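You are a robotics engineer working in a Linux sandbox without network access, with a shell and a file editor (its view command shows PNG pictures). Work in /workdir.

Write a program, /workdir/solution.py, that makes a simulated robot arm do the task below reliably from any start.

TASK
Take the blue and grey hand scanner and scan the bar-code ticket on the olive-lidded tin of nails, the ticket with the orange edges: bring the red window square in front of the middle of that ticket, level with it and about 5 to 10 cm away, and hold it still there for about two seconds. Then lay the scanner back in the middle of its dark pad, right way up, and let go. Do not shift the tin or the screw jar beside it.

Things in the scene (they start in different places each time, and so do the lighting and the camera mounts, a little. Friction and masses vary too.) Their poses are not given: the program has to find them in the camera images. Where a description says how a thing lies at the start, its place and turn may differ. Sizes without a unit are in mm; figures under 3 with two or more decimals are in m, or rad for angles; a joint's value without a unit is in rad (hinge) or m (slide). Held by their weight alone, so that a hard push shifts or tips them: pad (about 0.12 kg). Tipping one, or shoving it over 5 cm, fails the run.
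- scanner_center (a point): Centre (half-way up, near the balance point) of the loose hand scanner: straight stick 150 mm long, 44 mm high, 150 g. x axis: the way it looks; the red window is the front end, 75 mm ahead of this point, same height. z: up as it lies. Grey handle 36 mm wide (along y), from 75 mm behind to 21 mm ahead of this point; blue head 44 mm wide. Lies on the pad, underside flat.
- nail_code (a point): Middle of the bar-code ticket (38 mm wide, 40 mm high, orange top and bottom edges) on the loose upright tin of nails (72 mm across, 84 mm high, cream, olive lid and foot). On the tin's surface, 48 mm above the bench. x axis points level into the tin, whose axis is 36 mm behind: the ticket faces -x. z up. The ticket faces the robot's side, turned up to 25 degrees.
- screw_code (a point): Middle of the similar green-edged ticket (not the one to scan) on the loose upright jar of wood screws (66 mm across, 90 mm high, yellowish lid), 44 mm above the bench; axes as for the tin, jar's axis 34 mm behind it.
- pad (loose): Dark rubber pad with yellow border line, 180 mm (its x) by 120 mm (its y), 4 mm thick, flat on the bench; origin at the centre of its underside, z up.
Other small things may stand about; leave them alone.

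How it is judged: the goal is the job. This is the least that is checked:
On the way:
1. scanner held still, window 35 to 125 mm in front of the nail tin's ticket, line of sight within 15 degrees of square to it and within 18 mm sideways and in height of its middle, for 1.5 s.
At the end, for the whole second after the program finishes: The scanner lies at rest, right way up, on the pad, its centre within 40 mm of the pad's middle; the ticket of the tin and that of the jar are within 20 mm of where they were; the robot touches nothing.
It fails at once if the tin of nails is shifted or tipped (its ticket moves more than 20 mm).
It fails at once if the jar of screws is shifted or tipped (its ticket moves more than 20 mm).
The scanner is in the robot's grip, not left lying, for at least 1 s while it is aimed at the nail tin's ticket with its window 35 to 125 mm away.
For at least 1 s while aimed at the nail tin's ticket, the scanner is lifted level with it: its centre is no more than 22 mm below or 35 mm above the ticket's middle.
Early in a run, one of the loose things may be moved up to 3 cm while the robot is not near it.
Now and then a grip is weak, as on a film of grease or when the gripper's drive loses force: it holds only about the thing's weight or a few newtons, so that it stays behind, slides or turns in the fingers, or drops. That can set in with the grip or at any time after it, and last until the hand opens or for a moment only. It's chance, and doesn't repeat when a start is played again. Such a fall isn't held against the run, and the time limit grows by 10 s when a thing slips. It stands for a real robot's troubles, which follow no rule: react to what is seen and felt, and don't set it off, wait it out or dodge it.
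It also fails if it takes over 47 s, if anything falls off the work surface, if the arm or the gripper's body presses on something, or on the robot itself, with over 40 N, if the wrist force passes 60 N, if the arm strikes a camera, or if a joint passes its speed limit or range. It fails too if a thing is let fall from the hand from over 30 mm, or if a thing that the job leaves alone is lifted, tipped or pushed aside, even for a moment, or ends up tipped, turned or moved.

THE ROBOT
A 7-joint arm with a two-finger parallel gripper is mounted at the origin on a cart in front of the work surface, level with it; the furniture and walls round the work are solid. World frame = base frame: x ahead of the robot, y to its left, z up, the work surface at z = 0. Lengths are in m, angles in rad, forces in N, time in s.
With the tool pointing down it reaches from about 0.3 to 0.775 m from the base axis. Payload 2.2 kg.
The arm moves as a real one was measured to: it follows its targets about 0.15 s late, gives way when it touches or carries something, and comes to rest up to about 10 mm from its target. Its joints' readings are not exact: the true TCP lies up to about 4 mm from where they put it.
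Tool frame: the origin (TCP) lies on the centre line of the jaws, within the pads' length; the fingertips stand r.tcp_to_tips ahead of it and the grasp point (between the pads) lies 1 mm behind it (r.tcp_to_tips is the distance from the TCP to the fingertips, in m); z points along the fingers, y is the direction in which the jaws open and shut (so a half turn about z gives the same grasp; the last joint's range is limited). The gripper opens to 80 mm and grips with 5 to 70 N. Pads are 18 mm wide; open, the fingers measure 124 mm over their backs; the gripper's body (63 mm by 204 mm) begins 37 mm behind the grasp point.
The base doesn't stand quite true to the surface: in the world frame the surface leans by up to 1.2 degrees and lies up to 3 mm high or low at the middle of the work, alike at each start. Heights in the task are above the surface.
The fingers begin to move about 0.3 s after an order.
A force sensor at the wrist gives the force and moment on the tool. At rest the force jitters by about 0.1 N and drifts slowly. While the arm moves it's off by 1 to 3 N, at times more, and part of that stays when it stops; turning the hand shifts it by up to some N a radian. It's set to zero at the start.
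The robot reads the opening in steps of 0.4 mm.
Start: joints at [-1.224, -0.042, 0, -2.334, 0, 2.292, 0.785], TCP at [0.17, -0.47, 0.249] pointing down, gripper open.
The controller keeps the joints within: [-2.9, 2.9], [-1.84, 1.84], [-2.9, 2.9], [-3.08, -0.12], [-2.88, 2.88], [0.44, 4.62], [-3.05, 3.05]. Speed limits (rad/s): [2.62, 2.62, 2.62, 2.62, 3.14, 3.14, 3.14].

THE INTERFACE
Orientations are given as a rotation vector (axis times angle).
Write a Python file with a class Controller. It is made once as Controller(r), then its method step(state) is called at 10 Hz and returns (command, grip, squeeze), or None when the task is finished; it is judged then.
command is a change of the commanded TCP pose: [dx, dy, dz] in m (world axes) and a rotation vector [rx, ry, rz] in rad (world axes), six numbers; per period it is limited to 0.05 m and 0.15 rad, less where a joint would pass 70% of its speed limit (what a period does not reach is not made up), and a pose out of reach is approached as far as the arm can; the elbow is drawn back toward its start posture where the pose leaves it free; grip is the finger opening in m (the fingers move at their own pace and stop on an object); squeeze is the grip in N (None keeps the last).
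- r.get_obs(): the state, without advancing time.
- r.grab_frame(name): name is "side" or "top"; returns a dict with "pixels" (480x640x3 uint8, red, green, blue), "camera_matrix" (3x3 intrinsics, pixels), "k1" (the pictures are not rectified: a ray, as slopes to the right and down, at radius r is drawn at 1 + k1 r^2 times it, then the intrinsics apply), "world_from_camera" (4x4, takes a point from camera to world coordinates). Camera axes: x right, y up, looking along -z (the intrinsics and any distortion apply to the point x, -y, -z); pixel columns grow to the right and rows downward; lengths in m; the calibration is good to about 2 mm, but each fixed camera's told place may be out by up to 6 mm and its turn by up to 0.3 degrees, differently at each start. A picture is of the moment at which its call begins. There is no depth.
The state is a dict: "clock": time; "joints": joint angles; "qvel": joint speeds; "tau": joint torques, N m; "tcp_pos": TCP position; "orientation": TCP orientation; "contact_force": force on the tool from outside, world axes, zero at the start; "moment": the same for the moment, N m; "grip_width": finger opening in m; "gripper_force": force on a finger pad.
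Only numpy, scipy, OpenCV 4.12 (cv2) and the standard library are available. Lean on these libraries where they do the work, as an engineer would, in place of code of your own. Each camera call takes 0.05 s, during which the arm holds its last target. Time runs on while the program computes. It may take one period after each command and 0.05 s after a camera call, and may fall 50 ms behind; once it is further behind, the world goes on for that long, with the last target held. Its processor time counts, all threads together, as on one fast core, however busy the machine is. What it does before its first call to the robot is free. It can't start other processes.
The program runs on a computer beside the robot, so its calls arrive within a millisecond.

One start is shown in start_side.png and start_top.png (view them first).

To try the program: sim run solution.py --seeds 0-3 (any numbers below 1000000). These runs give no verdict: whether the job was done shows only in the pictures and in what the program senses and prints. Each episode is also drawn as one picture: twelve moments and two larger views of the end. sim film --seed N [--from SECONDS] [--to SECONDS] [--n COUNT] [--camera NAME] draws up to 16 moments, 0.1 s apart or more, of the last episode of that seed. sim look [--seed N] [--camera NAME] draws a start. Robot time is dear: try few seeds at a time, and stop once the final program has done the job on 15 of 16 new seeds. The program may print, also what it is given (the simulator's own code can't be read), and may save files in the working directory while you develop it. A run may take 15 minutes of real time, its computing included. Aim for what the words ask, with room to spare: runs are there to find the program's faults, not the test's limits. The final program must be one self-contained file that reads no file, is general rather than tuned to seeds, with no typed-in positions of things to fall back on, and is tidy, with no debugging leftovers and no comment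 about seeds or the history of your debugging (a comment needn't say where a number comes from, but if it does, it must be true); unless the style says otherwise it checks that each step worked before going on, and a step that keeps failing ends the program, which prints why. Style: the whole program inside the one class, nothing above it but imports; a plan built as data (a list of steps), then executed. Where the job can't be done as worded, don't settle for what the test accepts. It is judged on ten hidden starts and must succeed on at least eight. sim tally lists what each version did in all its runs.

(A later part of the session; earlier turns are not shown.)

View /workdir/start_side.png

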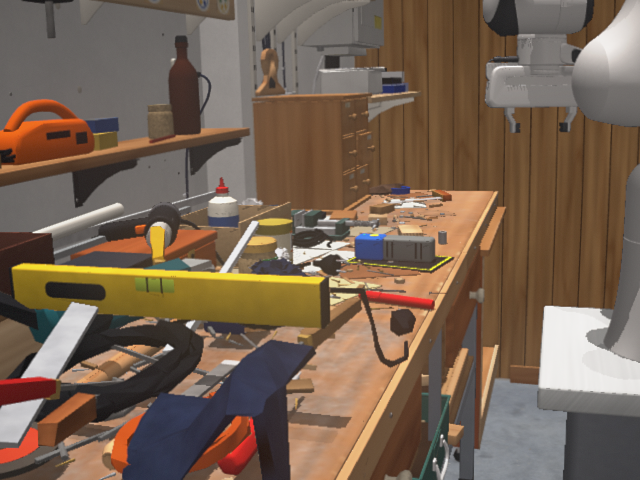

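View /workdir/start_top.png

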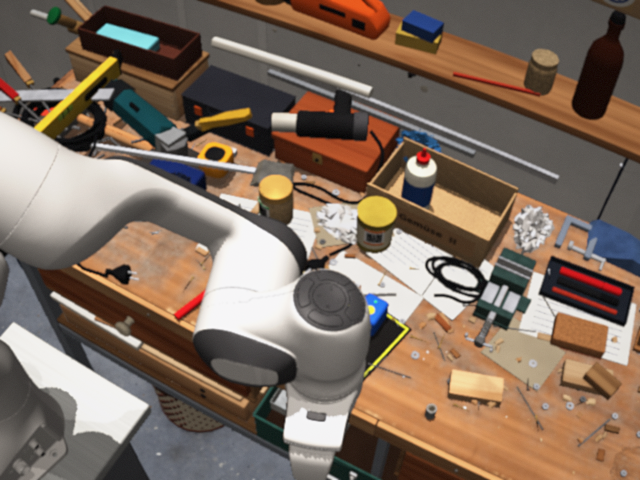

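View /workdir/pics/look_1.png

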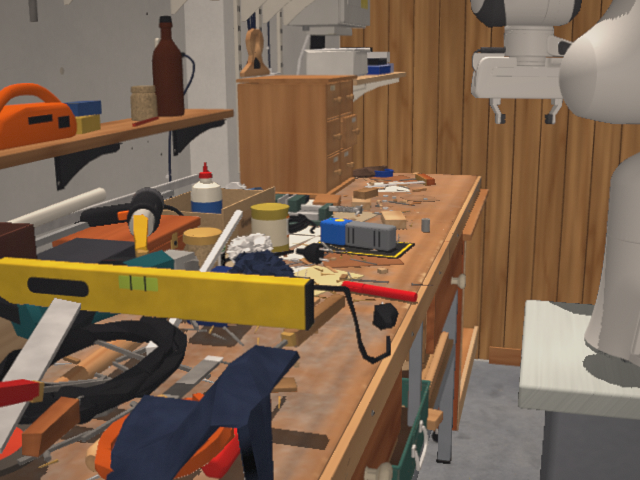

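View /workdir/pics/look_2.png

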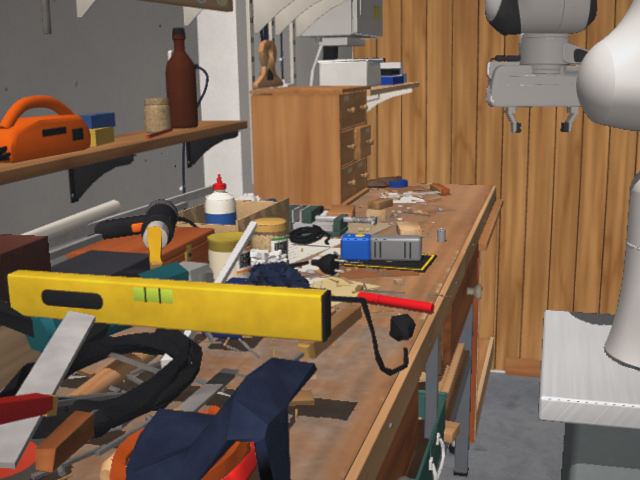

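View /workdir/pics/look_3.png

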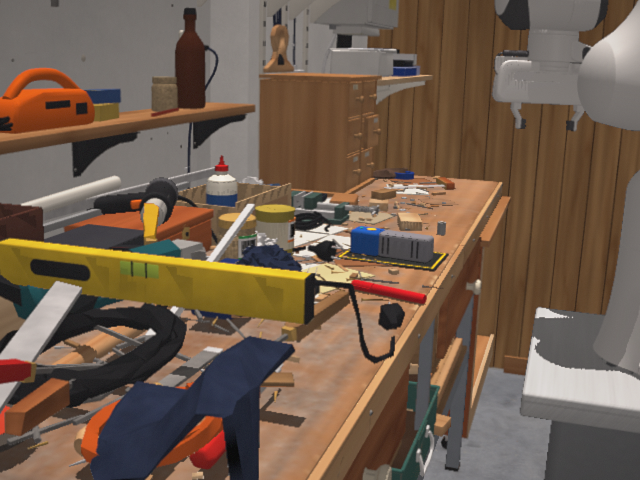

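```bash
cd /workdir; mkdir -p data; cat > dev/collect.py <<'E'
import numpy as np, cv2, pickle, time, glob
from scipy.spatial.transform import Rotation as R
class Controller:
    def __init__(s,r):
        s.r=r; s.n=0; s.log=[]
        s.id=len(glob.glob('/workdir/data/c*.pkl'))
    def step(s,st):
        if s.n==0:
            s.p=st['tcp_pos'].copy(); s.a0=np.arctan2(s.p[1],s.p[0]); s.a=s.a0
        s.n+=1
        s.log.append(st)
        u=min(1,s.n/18); u=u*u*(3-2*u)
        a=s.a0+u*(0.1-s.a0); rad=0.499+u*(0.40-0.499)
        p=np.array([rad*np.cos(a),rad*np.sin(a),0.249+u*0.03])
        cmd=np.r_[p-s.p,0,0,a-s.a]; s.p=p; s.a=a
        if s.n==26:
            fr={c:s.r.grab_frame(c) for c in('side','top')}
            pickle.dump((fr,s.log),open('/workdir/data/c%d.pkl'%s.id,'wb'))
            for c in fr: cv2.imwrite('/workdir/data/c%d_%s.png'%(s.id,c),fr[c]['pixels'][...,::-1])
            print(s.id,st['tcp_pos'],p,st['joints'])
            return None
        return cmd,0.08,None
E
for i in 0 1 2 3; do sim run dev/collect.py --seeds $i; done; ls data pics
```

```text
seed 0: ran (3.9 s)
  peaks (forces smoothed over 0.04 s; joint_speed as a share of its limit): {'wrist_N': 1.92, 'joint_speed': 0.27}
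  printed:
    0 [0.39981155 0.03868803 0.27805292] [0.39800167 0.03993337 0.279     ] [-0.26209782 -0.4083803   0.35197221 -2.60540628  0.18045934  2.214719
      0.65054509]
seed 0 drawn, picture: /workdir/pics/film_2_0.png
1 run
seed 1: ran (3.9 s)
  peaks (forces smoothed over 0.04 s; joint_speed as a share of its limit): {'wrist_N': 1.92, 'joint_speed': 0.27}
  printed:
    1 [0.39981794 0.03870701 0.27806844] [0.39800167 0.03993337 0.279     ] [-0.26208224 -0.40839304  0.35199664 -2.60537445  0.1804729   2.21469726
      0.65054568]
seed 1 drawn, picture: /workdir/pics/film_3_1.png
1 run
seed 2: ran (3.9 s)
  peaks (forces smoothed over 0.04 s; joint_speed as a share of its limit): {'wrist_N': 1.92, 'joint_speed': 0.27}
  printed:
    2 [0.3998043  0.03870047 0.27805932] [0.39800167 0.03993337 0.279     ] [-0.26207104 -0.40841719  0.35197495 -2.60542008  0.18047944  2.21470462
      0.6505717 ]
seed 2 drawn, picture: /workdir/pics/film_4_2.png
1 run
seed 3: ran (3.9 s)
  peaks (forces smoothed over 0.04 s; joint_speed as a share of its limit): {'wrist_N': 1.92, 'joint_speed': 0.27}
  printed:
    3 [0.39981051 0.03869896 0.27805997] [0.39800167 0.03993337 0.279     ] [-0.26207955 -0.40839595  0.35198092 -2.60539927  0.18046001  2.21470279
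      0.65055835]
seed 3 drawn, picture: /workdir/pics/film_5_3.png
1 run
data:
c0.pkl
c0_side.png
c0_top.png
c1.pkl
c1_side.png
c1_top.png
c2.pkl
c2_side.png
c2_top.png
c3.pkl
c3_side.png
c3_top.png

pics:
film_2_0.png
film_3_1.png
film_4_2.png
film_5_3.png
look_1.png
look_2.png
look_3.png
```

```bash
cd /workdir; python3 -c "
import cv2,numpy as np
im=[cv2.resize(cv2.imread('data/c%d_top.png'%i)[130:420,190:490],None,fx=3,fy=3,interpolation=cv2.INTER_CUBIC) for i in range(4)]
cv2.imwrite('pics/m.png',np.vstack([np.hstack(im[:2]),np.hstack(im[2:])]))"
```

View /workdir/data/c0_top.png

View /workdir/pics/m.png

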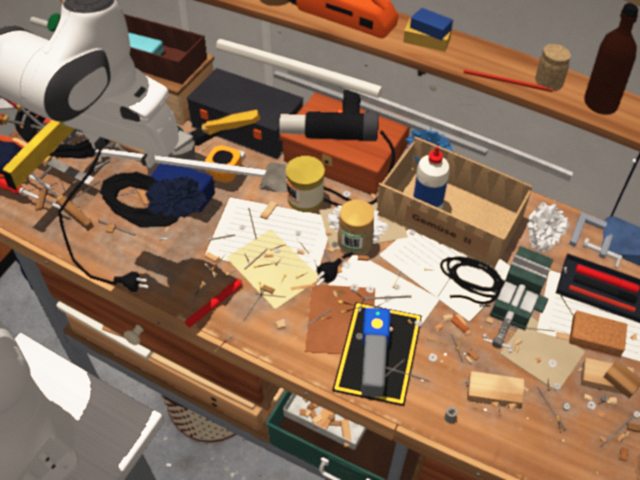

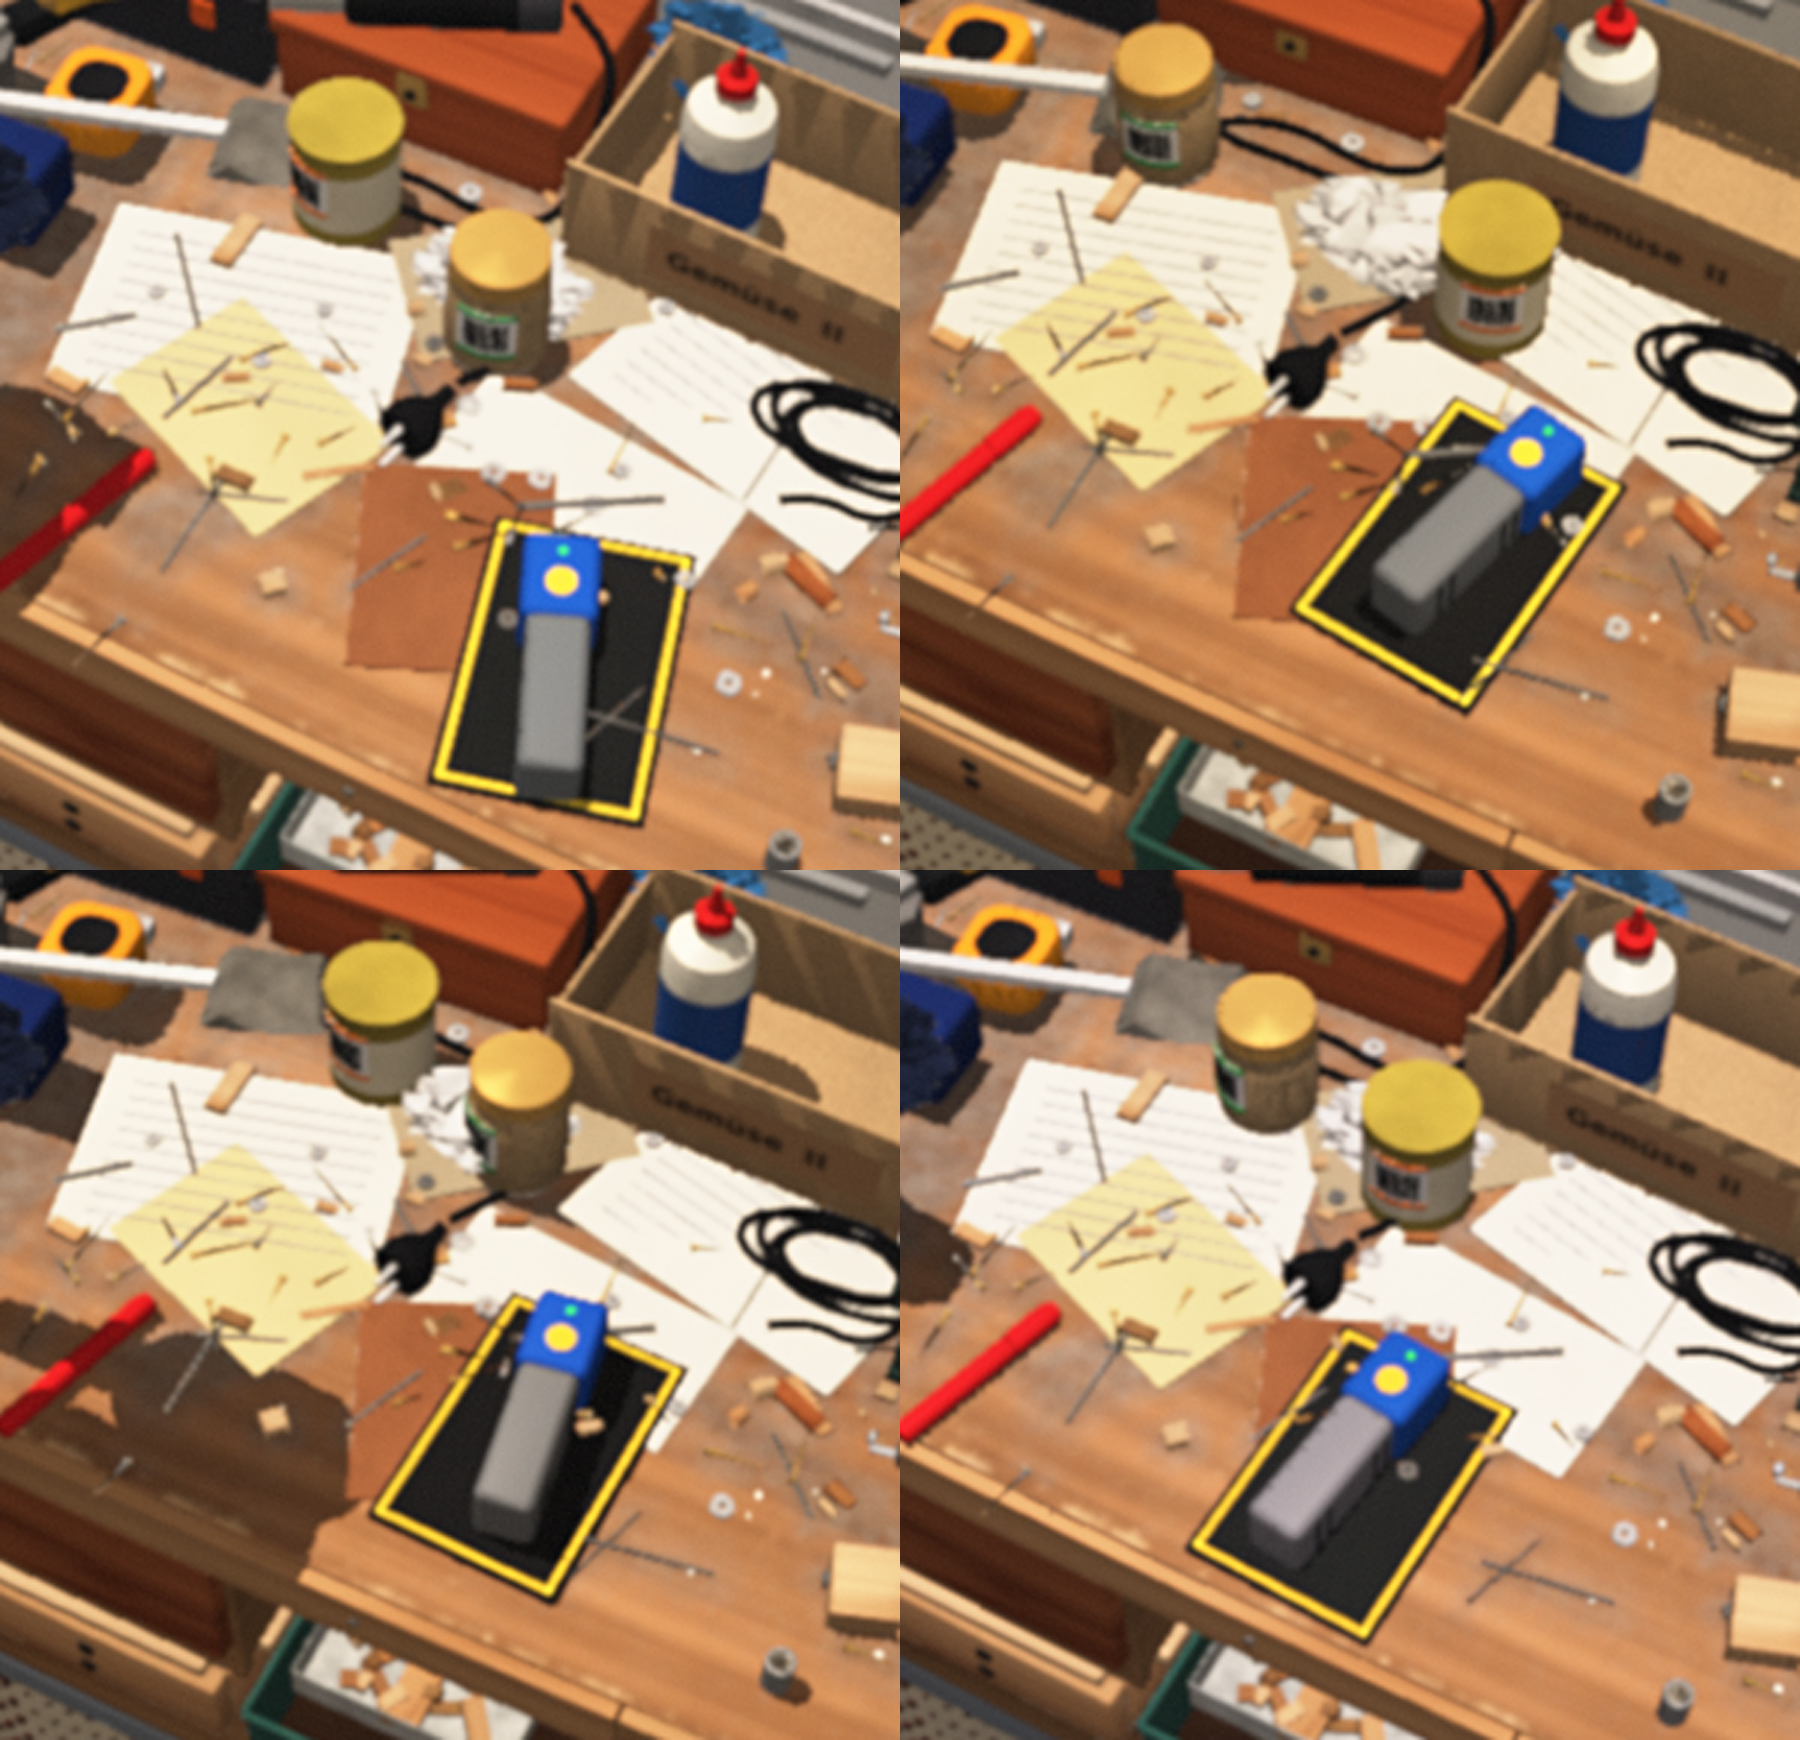

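```bash
cd /workdir; cat > dev/u.py <<'E'
import numpy as np, cv2, pickle
np.set_printoptions(precision=4,suppress=True,linewidth=160)
def proj(f,P):
    T=f['world_from_camera']; c=(np.asarray(P,float)-T[:3,3])@T[:3,:3]
    s=np.stack([c[...,0],-c[...,1]],-1)/-c[...,2:3]
    s=s*(1+f['k1']*(s*s).sum(-1,keepdims=True)); K=f['camera_matrix']
    return s*[K[0,0],K[1,1]]+K[:2,2]
def samp(f,P,it=cv2.INTER_CUBIC):
    uv=proj(f,P).astype(np.float32); return cv2.remap(f['pixels'],uv,None,it)
def plane(f,z,x0,x1,y0,y1,s):
    X,Y=np.meshgrid(np.arange(x1,x0,-s),np.arange(y1,y0,-s),indexing='ij')
    return samp(f,np.stack([X,Y,0*X+z],-1))
E
cat > dev/v1.py <<'E'
from u import *
rows=[]
for z in (0.0,0.084):
  ims=[]
  for i in range(4):
    fr,log=pickle.load(open(f'data/c{i}.pkl','rb'))
    im=plane(fr['top'],z,0.3,0.8,-0.45,0.05,0.001)[:500,:500].copy()
    for k in range(0,500,100): im[k,::4]=(0,255,255); im[::4,k]=(0,255,255)
    ims.append(im)
  rows.append(np.hstack(ims))
cv2.imwrite('pics/m.png',np.vstack(rows)[...,::-1])
ims=[]
for i,(u,v) in enumerate([(305,182),(389,218),(317,180),(363,221)]):
    im=cv2.imread(f'data/c{i}_top.png')[v-35:v+35,u-30:u+30]
    ims.append(cv2.resize(im,None,fx=8,fy=8,interpolation=cv2.INTER_NEAREST))
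cv2.imwrite('pics/m2.png',np.hstack(ims))
E
python3 dev/v1.py
```

View /workdir/pics/m.png

View /workdir/pics/m2.png

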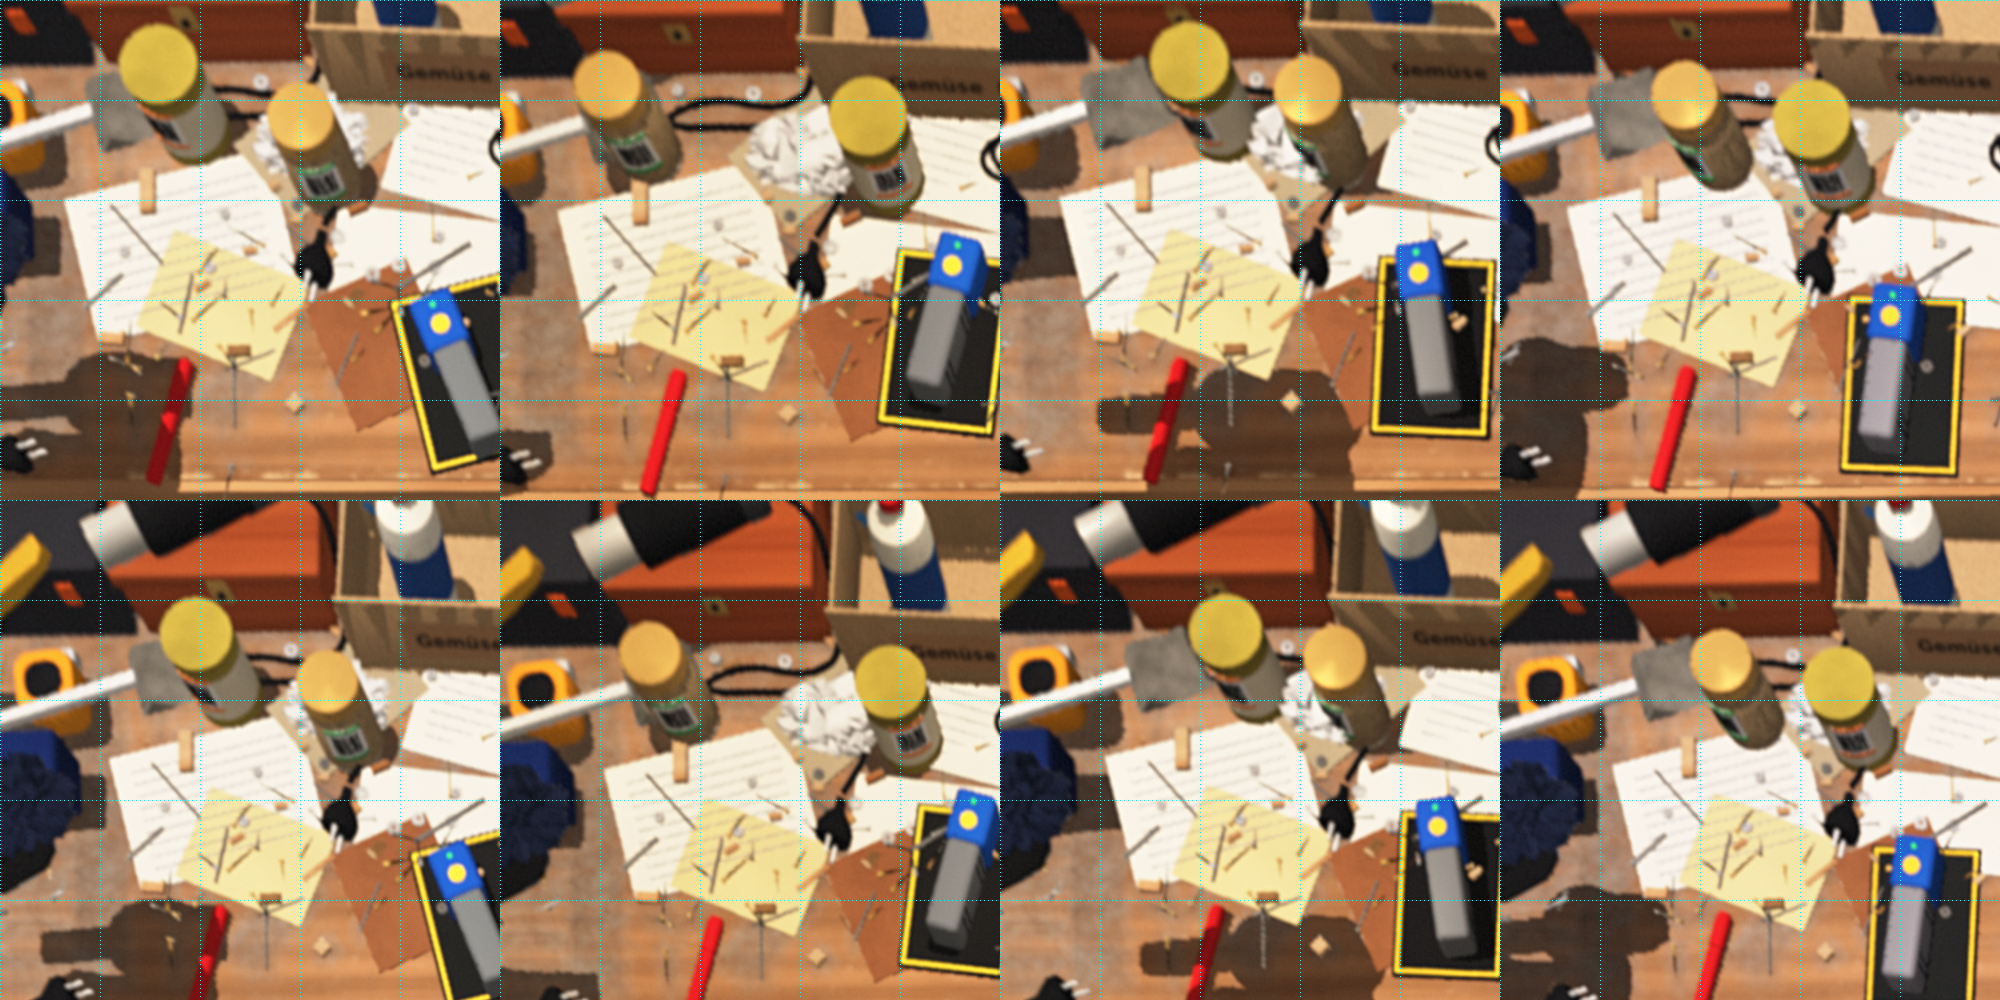

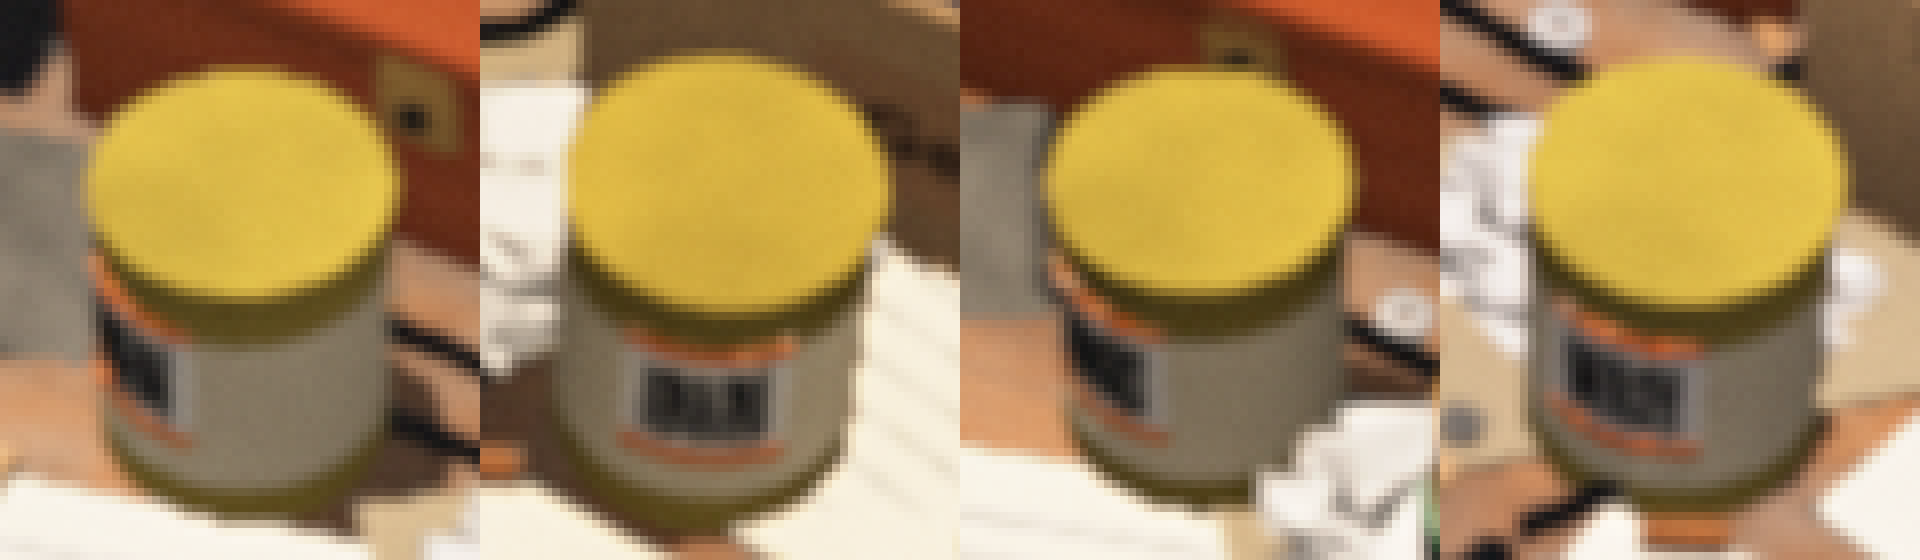

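```bash
cd /workdir; cat > dev/v2.py <<'E'
from u import *
rows=[[],[],[]]
for i in range(4):
    fr,log=pickle.load(open(f'data/c{i}.pkl','rb')); f=fr['top']
    im=plane(f,0.048,0.28,0.55,-0.52,-0.30,0.0005)[:540,:440].copy()
    rows[0].append(im)
    p=plane(f,0.084,0.5,0.8,-0.45,0.05,0.001); h=cv2.cvtColor(p,cv2.COLOR_RGB2HSV)
    m=cv2.inRange(h,(22,130,140),(32,255,255)); n,l,st,c=cv2.connectedComponentsWithStats(m)
    k=1+np.argmax(st[1:,4]); x,y=0.8-c[k,1]*.001,0.05-c[k,0]*.001
    print(x,y,st[k],np.median(h[l==k],0))
    A,Z=np.meshgrid(np.radians(np.linspace(-90,130,440)),np.linspace(0.09,0,270))
    rows[1].append(samp(f,np.stack([x-.036*np.cos(A),y-.036*np.sin(A),Z],-1)))
    s=fr['side']['pixels'][205:285,330:460]; rows[2].append(cv2.resize(s,(440,270),interpolation=cv2.INTER_CUBIC))
cv2.imwrite('pics/m.png',np.vstack([np.hstack(r) for r in rows])[...,::-1])
E
python3 dev/v2.py
```

View /workdir/pics/m.png

```text
0.6657912416023887 -0.14611719333167456 [ 160   98   73   73 4019] [ 23. 170. 220.]
0.6181808891159939 -0.34043408277976495 [ 356  147   70   71 3914] [ 22. 177. 215.]
0.6690347308360208 -0.17538154304142894 [ 190   95   72   73 4031] [ 23. 174. 219.]
0.6167397017942886 -0.288798837503159 [ 304  148   71   72 3957] [ 23. 169. 223.]
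```

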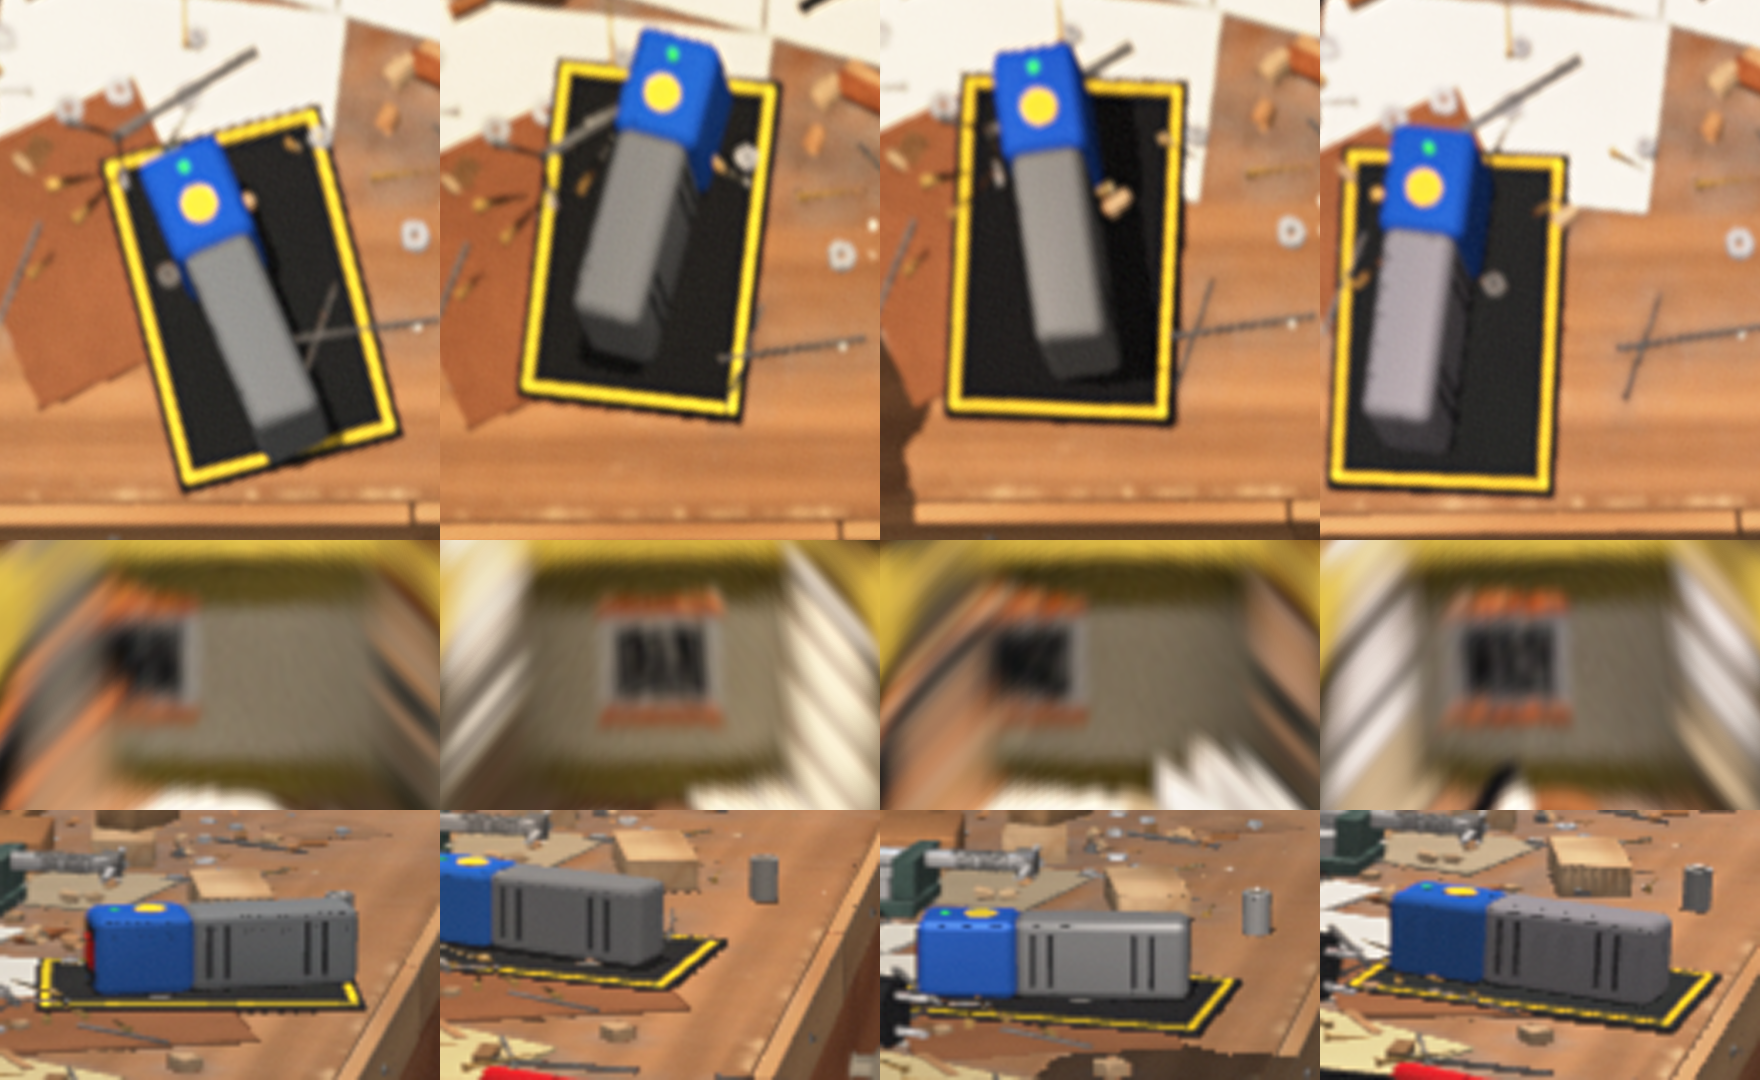

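```bash
cd /workdir; cat > dev/vis.py <<'E'
import itertools

import cv2
import numpy as np
from scipy.optimize import minimize
from scipy.spatial.transform import Rotation


class Vision:
    PAD_THICKNESS = 0.004
    HALF_HEIGHT = 0.022
    BUTTON = np.array([0.043, 0.0, 0.022])
    TIN = dict(lid_radius=0.036, height=0.084, radius=0.036, ticket_z=0.048, edges="orange")
    JAR = dict(lid_radius=0.030, height=0.090, radius=0.034, ticket_z=0.044, edges="green")

    @staticmethod
    def pose(position, yaw=0.0, pitch=0.0):
        pose = np.eye(4)
        pose[:3, :3] = Rotation.from_euler("ZY", [yaw, pitch]).as_matrix()
        pose[:3, 3] = position
        return pose

    @staticmethod
    def yaw_of(pose):
        return np.arctan2(pose[1, 0], pose[0, 0])

    def prepare(self, frame):
        rgb = frame["pixels"].astype(np.float32)
        red, green, blue = cv2.split(rgb)
        level = cv2.max(cv2.max(red, green), blue) + 15
        frame["tone"] = cv2.sqrt(cv2.GaussianBlur(rgb, (0, 0), 0.6) / 255)
        frame["blue"] = np.clip(((blue - cv2.max(red, 0.8 * green)) / level - 0.1) / 0.3, 0, 1) * np.clip(blue / 30 - 1.5, 0, 1)
        frame["yellow"] = np.clip((2 * green - red - blue) / level / 0.35, 0, 1) * np.clip(cv2.min(red, green) / 40 - 1.5, 0, 1)
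        frame["grey"] = np.clip(2 - (level - 15 - cv2.min(cv2.min(red, green), blue)) / level / 0.12, 0, 1) * np.clip((235 - level) / 30, 0, 1) * np.clip((level - 50) / 25, 0, 1)
        frame["dark"] = np.clip((110 - level) / 50, 0, 1)
        frame["orange"] = np.clip((red - green) / level / 0.4, 0, 1)
        frame["green"] = np.clip((green - red) / level / 0.2, 0, 1)
        return frame

    @staticmethod
    def project(frame, points):
        camera, matrix = frame["world_from_camera"], frame["camera_matrix"]
        local = (points - camera[:3, 3]) @ camera[:3, :3]
        slopes = local[..., :2] / local[..., 2:] * [-1, 1]
        slopes *= 1 + frame["k1"] * (slopes[..., :1] ** 2 + slopes[..., 1:] ** 2)
        return slopes * matrix.diagonal()[:2] + matrix[:2, 2]

    @staticmethod
    def back_project(frame, pixel, height):
        camera = frame["world_from_camera"]
        right, down = cv2.undistortPoints(np.float64([[pixel]]), frame["camera_matrix"],
                                          np.array([frame["k1"], 0, 0, 0])).ravel()
        ray = camera[:3, :3] @ [right, -down, -1]
        return camera[:3, 3] + ray * (height - camera[2, 3]) / ray[2]

    @staticmethod
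    def sample(image, pixels):
        return cv2.remap(image, pixels.astype(np.float32), None, cv2.INTER_LINEAR)

    @staticmethod
    def line(*corners, spacing=0.006):
        pieces = []
        for a, b in itertools.pairwise(np.array(corners)):
            cuts = np.linspace(a, b, max(2, round(np.linalg.norm(b - a) / spacing)) + 1)
            pieces.append(np.stack([cuts[:-1], cuts[1:]], axis=1))
        return np.concatenate(pieces)

    @staticmethod
    def ring(centre, radius, count):
        angle = np.linspace(0, 2 * np.pi, count + 1)
        cuts = np.add(centre, radius * np.column_stack([np.cos(angle), np.sin(angle), 0 * angle]))
        return np.stack([cuts[:-1], cuts[1:]], axis=1)

    @staticmethod
    def grid(*axes):
        return np.stack(np.meshgrid(*axes, indexing="ij"), axis=-1).reshape(-1, len(axes))

    def scanner_from_above(self):
        z = 0.021
        edges = [self.line([0.021, -0.021, z], [0.072, -0.021, z], [0.072, 0.021, z], [0.021, 0.021, z], [0.021, -0.021, z]),
                 self.line([0.021, 0.017, z], [-0.074, 0.017, z], [-0.074, -0.017, z], [0.021, -0.017, z]),
                 self.ring(self.BUTTON, 0.009, 12)]
        return dict(edges=np.concatenate(edges),
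                    blue=self.grid([0.027, 0.045, 0.066], [-0.015, 0.015], [z]),
                    yellow=self.ring(self.BUTTON, 0.004, 4)[:, 0],
                    grey=self.grid(np.linspace(-0.066, 0.014, 6), [-0.009, 0.009], [z]))

    def scanner_from_beside(self, side):
        z, head, handle = 0.021, 0.021 * side, 0.017 * side
        edges = [self.line([0.021, head, -z], [0.072, head, -z], [0.072, head, z], [0.021, head, z], [0.021, head, -z]),
                 self.line([0.021, handle, -z], [-0.074, handle, -z], [-0.074, handle, z], [-0.015, handle, z]),
                 self.line([0.021, -head, z], [0.072, -head, z]),
                 self.line([-0.074, -handle, z], [-0.015, -handle, z])]
        return dict(edges=np.concatenate(edges),
                    blue=self.grid([0.027, 0.046, 0.066], [head], [-0.015, 0, 0.015]),
                    grey=self.grid([-0.068, -0.036, -0.025], [handle], [-0.014, 0, 0.014]))

    def pad_model(self):
        def border(inset):
            x, y, z = 0.090 - inset, 0.060 - inset, self.PAD_THICKNESS
            return self.line([x, y, z], [-x, y, z], [-x, -y, z], [x, -y, z], [x, y, z], spacing=0.015)
        return dict(edges=border(0.009), yellow=border(0.006)[:, 0], dark=border(0.016)[:, 0])

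    def lid_model(self, pot):
        centre, radius = [0, 0, pot["height"]], pot["lid_radius"]
        return dict(edges=self.ring(centre, radius, 24), yellow=self.ring(centre, 0.8 * radius, 10)[:, 0])

    def agreement(self, frame, model, poses):
        """How well the model shows in the frame at each pose, from 0 to 1."""
        turn, shift = poses[:, :3, :3].transpose(0, 2, 1), poses[:, None, :3, 3]
        terms = []
        for name, points in model.items():
            pixels = self.project(frame, points.reshape(-1, 3) @ turn + shift)
            if name == "edges":
                a, b = pixels[:, 0::2], pixels[:, 1::2]
                normal = (b - a)[..., ::-1] * [1, -1]
                normal /= np.hypot(normal[..., :1], normal[..., 1:]) + 1e-9
                middle = (a + b) / 2
                jump = self.sample(frame["tone"], middle + normal) - self.sample(frame["tone"], middle - normal)
                edges = np.tanh(np.linalg.norm(jump, axis=-1) / 0.25).mean(axis=1)
            else:
                terms.append(self.sample(frame[name], pixels).mean(axis=1))
        return (edges + np.mean(terms, axis=0)) / 2

    def fit(self, frame, model, guess, **search):
        """Best pose near the guess, and its agreement. Each keyword frees one of the
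        guess's own axes and gives its (range, step)."""
        free = [("x", "y", "z", "roll", "pitch", "yaw").index(axis) for axis in search]
        steps = np.array([step for _, step in search.values()])

        def poses(values):
            offsets = np.zeros((len(values), 6))
            offsets[:, free] = values * steps
            local = np.tile(np.eye(4), (len(values), 1, 1))
            local[:, :3, :3] = Rotation.from_rotvec(offsets[:, 3:]).as_matrix()
            local[:, :3, 3] = offsets[:, :3]
            return guess @ local

        coarse = self.grid(*[np.arange(-round(span / step), round(span / step) + 1) for span, step in search.values()])
        start = coarse[np.argmax(self.agreement(frame, model, poses(coarse)))]
        best = minimize(lambda values: -self.agreement(frame, model, poses(values[None]))[0], start,
                        method="Nelder-Mead",
                        options=dict(initial_simplex=start + 0.6 * np.eye(len(free) + 1, len(free)),
                                     xatol=0.04, fatol=1e-3, maxfev=120))
        return poses(best.x[None])[0], -best.fun

    def find_scanner(self, frame):
        model, top = self.scanner_from_above(), self.PAD_THICKNESS + 2 * self.HALF_HEIGHT
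        among_blue = cv2.blur(frame["blue"], (17, 17)) > 0.3
        _, _, stats, centres = cv2.connectedComponentsWithStats(np.uint8(among_blue & (frame["yellow"] > 0.6)))
        found = []
        for centre in centres[1:][stats[1:, cv2.CC_STAT_AREA] > 25]:
            button = self.back_project(frame, centre, top)
            turns = np.array([self.pose(button, yaw) for yaw in np.radians(np.arange(0, 360, 4))]) @ self.pose(-self.BUTTON)
            guess = turns[np.argmax(self.agreement(frame, model, turns))]
            found.append(self.fit(frame, model, guess, x=(0.004, 0.002), y=(0.004, 0.002), yaw=(0.06, 0.03)))
        return max(found, key=lambda match: match[1], default=(None, 0.0))

    def find_pad(self, frame, near):
        model = self.pad_model()
        rough = {name: model[name][::2] for name in model}
        return self.fit(frame, model, near, x=(0.048, 0.006), y=(0.048, 0.006), yaw=(0.6, 0.075))

    def find_pot(self, frame, pot):
        """The tin or the jar: pose on the bench under its axis, x pointing into its ticket."""
        cell = 0.004
        places = np.stack(np.meshgrid(np.arange(0.3, 0.85, cell), np.arange(-0.6, 0.4, cell), [pot["height"]], indexing="ij"), axis=-1)[:, :, 0]
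        plan = self.sample(frame["yellow"], self.project(frame, places))
        distance = np.linalg.norm(self.grid(*[np.arange(-13, 14) * cell] * 2), axis=1).reshape(27, 27) / pot["lid_radius"]
        disc, rim = distance < 0.95, (distance > 1.1) & (distance < 1.4)
        response = cv2.filter2D(np.sqrt(plan), -1, disc / disc.sum() - 0.6 * rim / rim.sum())
        peaks = np.argwhere(response == cv2.dilate(response, np.ones((15, 15))))
        found = []
        for row, column in peaks[np.argsort(-response[tuple(peaks.T)])[:4]]:
            guess = self.pose([*places[row, column, :2], 0])
            lid, lid_score = self.fit(frame, self.lid_model(pot), guess, x=(0.008, 0.002), y=(0.008, 0.002))
            yaw, ticket_score = self.find_ticket(frame, pot, lid[:3, 3])
            found.append((self.pose(lid[:3, 3], yaw), lid_score * ticket_score,lid_score,ticket_score))
        found.sort(key=lambda match: -match[1])
        self.dbg=[np.r_[m[0][:2,3],np.degrees(self.yaw_of(m[0])),m[1:]] for m in found]
        return found[0][:2]

    def find_ticket(self, frame, pot, foot):
        """Unwrap the visible side of a pot and match dark bars between coloured edges."""
        view = foot - frame["world_from_camera"][:3, 3]
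        around = np.arctan2(view[1], view[0]) + np.radians(np.arange(-68, 69))
        yaws = np.radians(np.arange(-40, 40, 0.25))
        away = np.abs(around - yaws[:, None]) * pot["radius"]

        def band(name, heights):
            angle, z = np.meshgrid(around, pot["ticket_z"] + np.array(heights))
            points = foot + np.stack([-pot["radius"] * np.cos(angle), -pot["radius"] * np.sin(angle), z], axis=-1)
            return self.sample(frame[name], self.project(frame, points))

        def correlation(profile, half_width):
            template = np.clip((half_width - away) / 0.003 + 0.5, 0, 1)
            return np.corrcoef(template, profile)[-1, :-1]

        bars = band("tone", np.linspace(-0.006, 0.008, 8)).sum(axis=2).mean(axis=0)
        edges = (band(pot["edges"], np.linspace(-0.020, -0.013, 5)).max(axis=0)
                 + band(pot["edges"], np.linspace(0.015, 0.022, 5)).max(axis=0)) / 2
        match = np.nan_to_num(correlation(-bars, 0.014) + correlation(edges + 1e-6 * bars, 0.019)) / 2
        best = np.argmax(match)
        colour = np.median(edges[away[best] < 0.017]) if (away[best] < 0.017).any() else 0
        return yaws[best], max(match[best], 0) * min(1.0, colour / 0.5)
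E
cat > dev/t1.py <<'E'
from u import *
from vis import Vision
import time,sys
v=Vision(); ims=[]
def draw(f,im,model,T,S,o,col=(255,0,255)):
    for a,b in v.project(f,model['edges']@T[:3,:3].T+T[:3,3]):
        m=((a+b)/2+.5-o)*S; cv2.circle(im,(int(m[0]),int(m[1])),1,col,-1)
for i in range(4):
    fr,log=pickle.load(open(f'data/c{i}.pkl','rb'))
    t=[time.time()]
    f=v.prepare(fr['top']); t.append(time.time())
    s,ss=v.find_scanner(f); t.append(time.time())
    p,ps=v.find_pad(f,v.pose([*s[:2,3],0],v.yaw_of(s))); t.append(time.time())
    tin,ts=v.find_pot(f,v.TIN); t.append(time.time()); print(np.array(v.dbg))
    jar,js=v.find_pot(f,v.JAR); t.append(time.time()); print(np.array(v.dbg))
    print(i,s[:3,3],np.degrees(v.yaw_of(s)),ss,p[:3,3],np.degrees(v.yaw_of(p)),ps,np.diff(t))
    o=np.array([260,140]);im=cv2.resize(f['pixels'][140:420,260:450],None,fx=2.6,fy=2.6,interpolation=cv2.INTER_CUBIC)
    draw(f,im,v.scanner_from_above(),s,2.6,o);draw(f,im,v.pad_model(),p,2.6,o);draw(f,im,v.lid_model(v.TIN),tin,2.6,o);draw(f,im,v.lid_model(v.JAR),jar,2.6,o,(0,0,255))
    g=v.prepare(fr['side']); m=v.scanner_from_beside(1)
    s2,sc=v.fit(g,m,s,x=(.02,.0025),z=(.02,.0025),pitch=(.2,.05)); d=np.linalg.inv(s)@s2; print('side',d[:3,3],np.degrees(-d[2,0]),sc)
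    i2=cv2.resize(g['pixels'][200:290,310:455],None,fx=494/145,fy=494/145,interpolation=cv2.INTER_CUBIC); draw(g,i2,m,s2,494/145,np.array([310,200]))
    ims.append(np.vstack([im,i2]))
cv2.imwrite('pics/m.png',np.hstack(ims)[...,::-1])
E
python3 dev/t1.py
```

View /workdir/pics/m.png

```text
[[  0.6667  -0.1456 -22.       0.8808   0.8964   0.9827]
 [  0.4223   0.354  -21.25     0.2996   0.5766   0.5195]
 [  0.8473   0.3609   7.25     0.2579   0.5946   0.4338]
 [  0.5218   0.3547 -32.       0.179    0.5865   0.3052]]
[[  0.6143  -0.2787  12.5      0.5026   0.5904   0.8512]
 [  0.6704  -0.1471 -27.25     0.       0.6863   0.    ]
 [  0.8358   0.3465 -40.       0.       0.7563   0.    ]
 [  0.5196   0.3547 -40.       0.       0.5506   0.    ]]
0 [ 0.4095 -0.4151  0.026 ] 22.625021694342607 0.9234263300895691 [ 0.4264 -0.4171  0.    ] 14.133334510672501 0.869223952293396 [0.0176 0.0198 0.0975 0.0468 0.0378]
side [-0.0031  0.     -0.0099] 1.4042366360613807 0.7721148729324341
[[  0.6187  -0.3404  20.       0.8386   0.8737   0.9598]
 [  0.4096   0.3614 -17.5      0.2819   0.6232   0.4523]
 [  0.8359   0.3675  39.75     0.2616   0.5903   0.4432]
 [  0.5036   0.3619 -28.25     0.1811   0.6044   0.2996]]
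[[  0.4023   0.3587  -9.5      0.0615   0.628    0.098 ]
 [  0.617   -0.3488   6.       0.       0.6493   0.    ]
 [  0.8233   0.3537 -21.5      0.       0.7925   0.    ]
 [  0.5047   0.3609 -40.       0.       0.593    0.    ]]
1 [ 0.4628 -0.4012  0.026 ] -15.44561580777652 0.9025852680206299 [ 0.4566 -0.3956  0.    ] -7.4770052178248285 0.86834716796875 [0.0127 0.0143 0.0791 0.0365 0.0339]
side [0.0005 0.     0.0022] -0.15734762128664292 0.7707456946372986
[[  0.67    -0.1749 -17.       0.8716   0.9117   0.9561]
 [  0.8376   0.3687  39.75     0.3143   0.623    0.5045]
 [  0.5136   0.4019  39.75     0.2262   0.5181   0.4367]
 [  0.4381   0.4005  -1.       0.0692   0.5081   0.1362]]
[[  0.6387  -0.2858  -7.75     0.2325   0.6168   0.3769]
 [  0.6708  -0.1834 -40.       0.       0.689    0.    ]
 [  0.8386   0.3579  39.75     0.       0.783    0.    ]
 [  0.7222   0.0274  39.75     0.       0.4206   0.    ]]
2 [ 0.4546 -0.385   0.026 ] 7.739262175567358 0.9270500540733337 [ 0.4523 -0.3835  0.    ] -2.5513173144910177 0.9066323041915894 [0.01   0.0157 0.0704 0.0378 0.0353]
side [ 0.0028  0.     -0.0067] -0.16315254989801542 0.8154904842376709
[[  0.6175  -0.289    3.5      0.8181   0.8471   0.9658]
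 [  0.8346   0.3563   7.       0.2614   0.5596   0.467 ]
 [  0.41     0.3483 -17.5      0.2436   0.5278   0.4615]
 [  0.4977   0.3488 -21.75     0.1635   0.5244   0.3117]]
[[  0.6352  -0.173  -30.25     0.5847   0.6516   0.8973]
 [  0.4016   0.3481  -3.5      0.1135   0.5348   0.2123]
 [  0.605   -0.2935 -13.5      0.       0.6647   0.    ]
 [  0.8222   0.3439 -29.25     0.       0.7428   0.    ]]
3 [ 0.4146 -0.347   0.026 ] -7.6477444275743665 0.9210478663444519 [ 0.413  -0.3528  0.    ] -2.3463111002433386 0.8743507862091064 [0.0056 0.0315 0.0678 0.0338 0.0372]
side [-0.0005  0.      0.0051] 0.08272307769415303 0.7620100975036621
numpy/lib/_function_base_impl.py:3065: RuntimeWarning: invalid value encountered in divide
  c /= stddev[:, None]
numpy/lib/_function_base_impl.py:3066: RuntimeWarning: invalid value encountered in divide
  c /= stddev[None, :]
```

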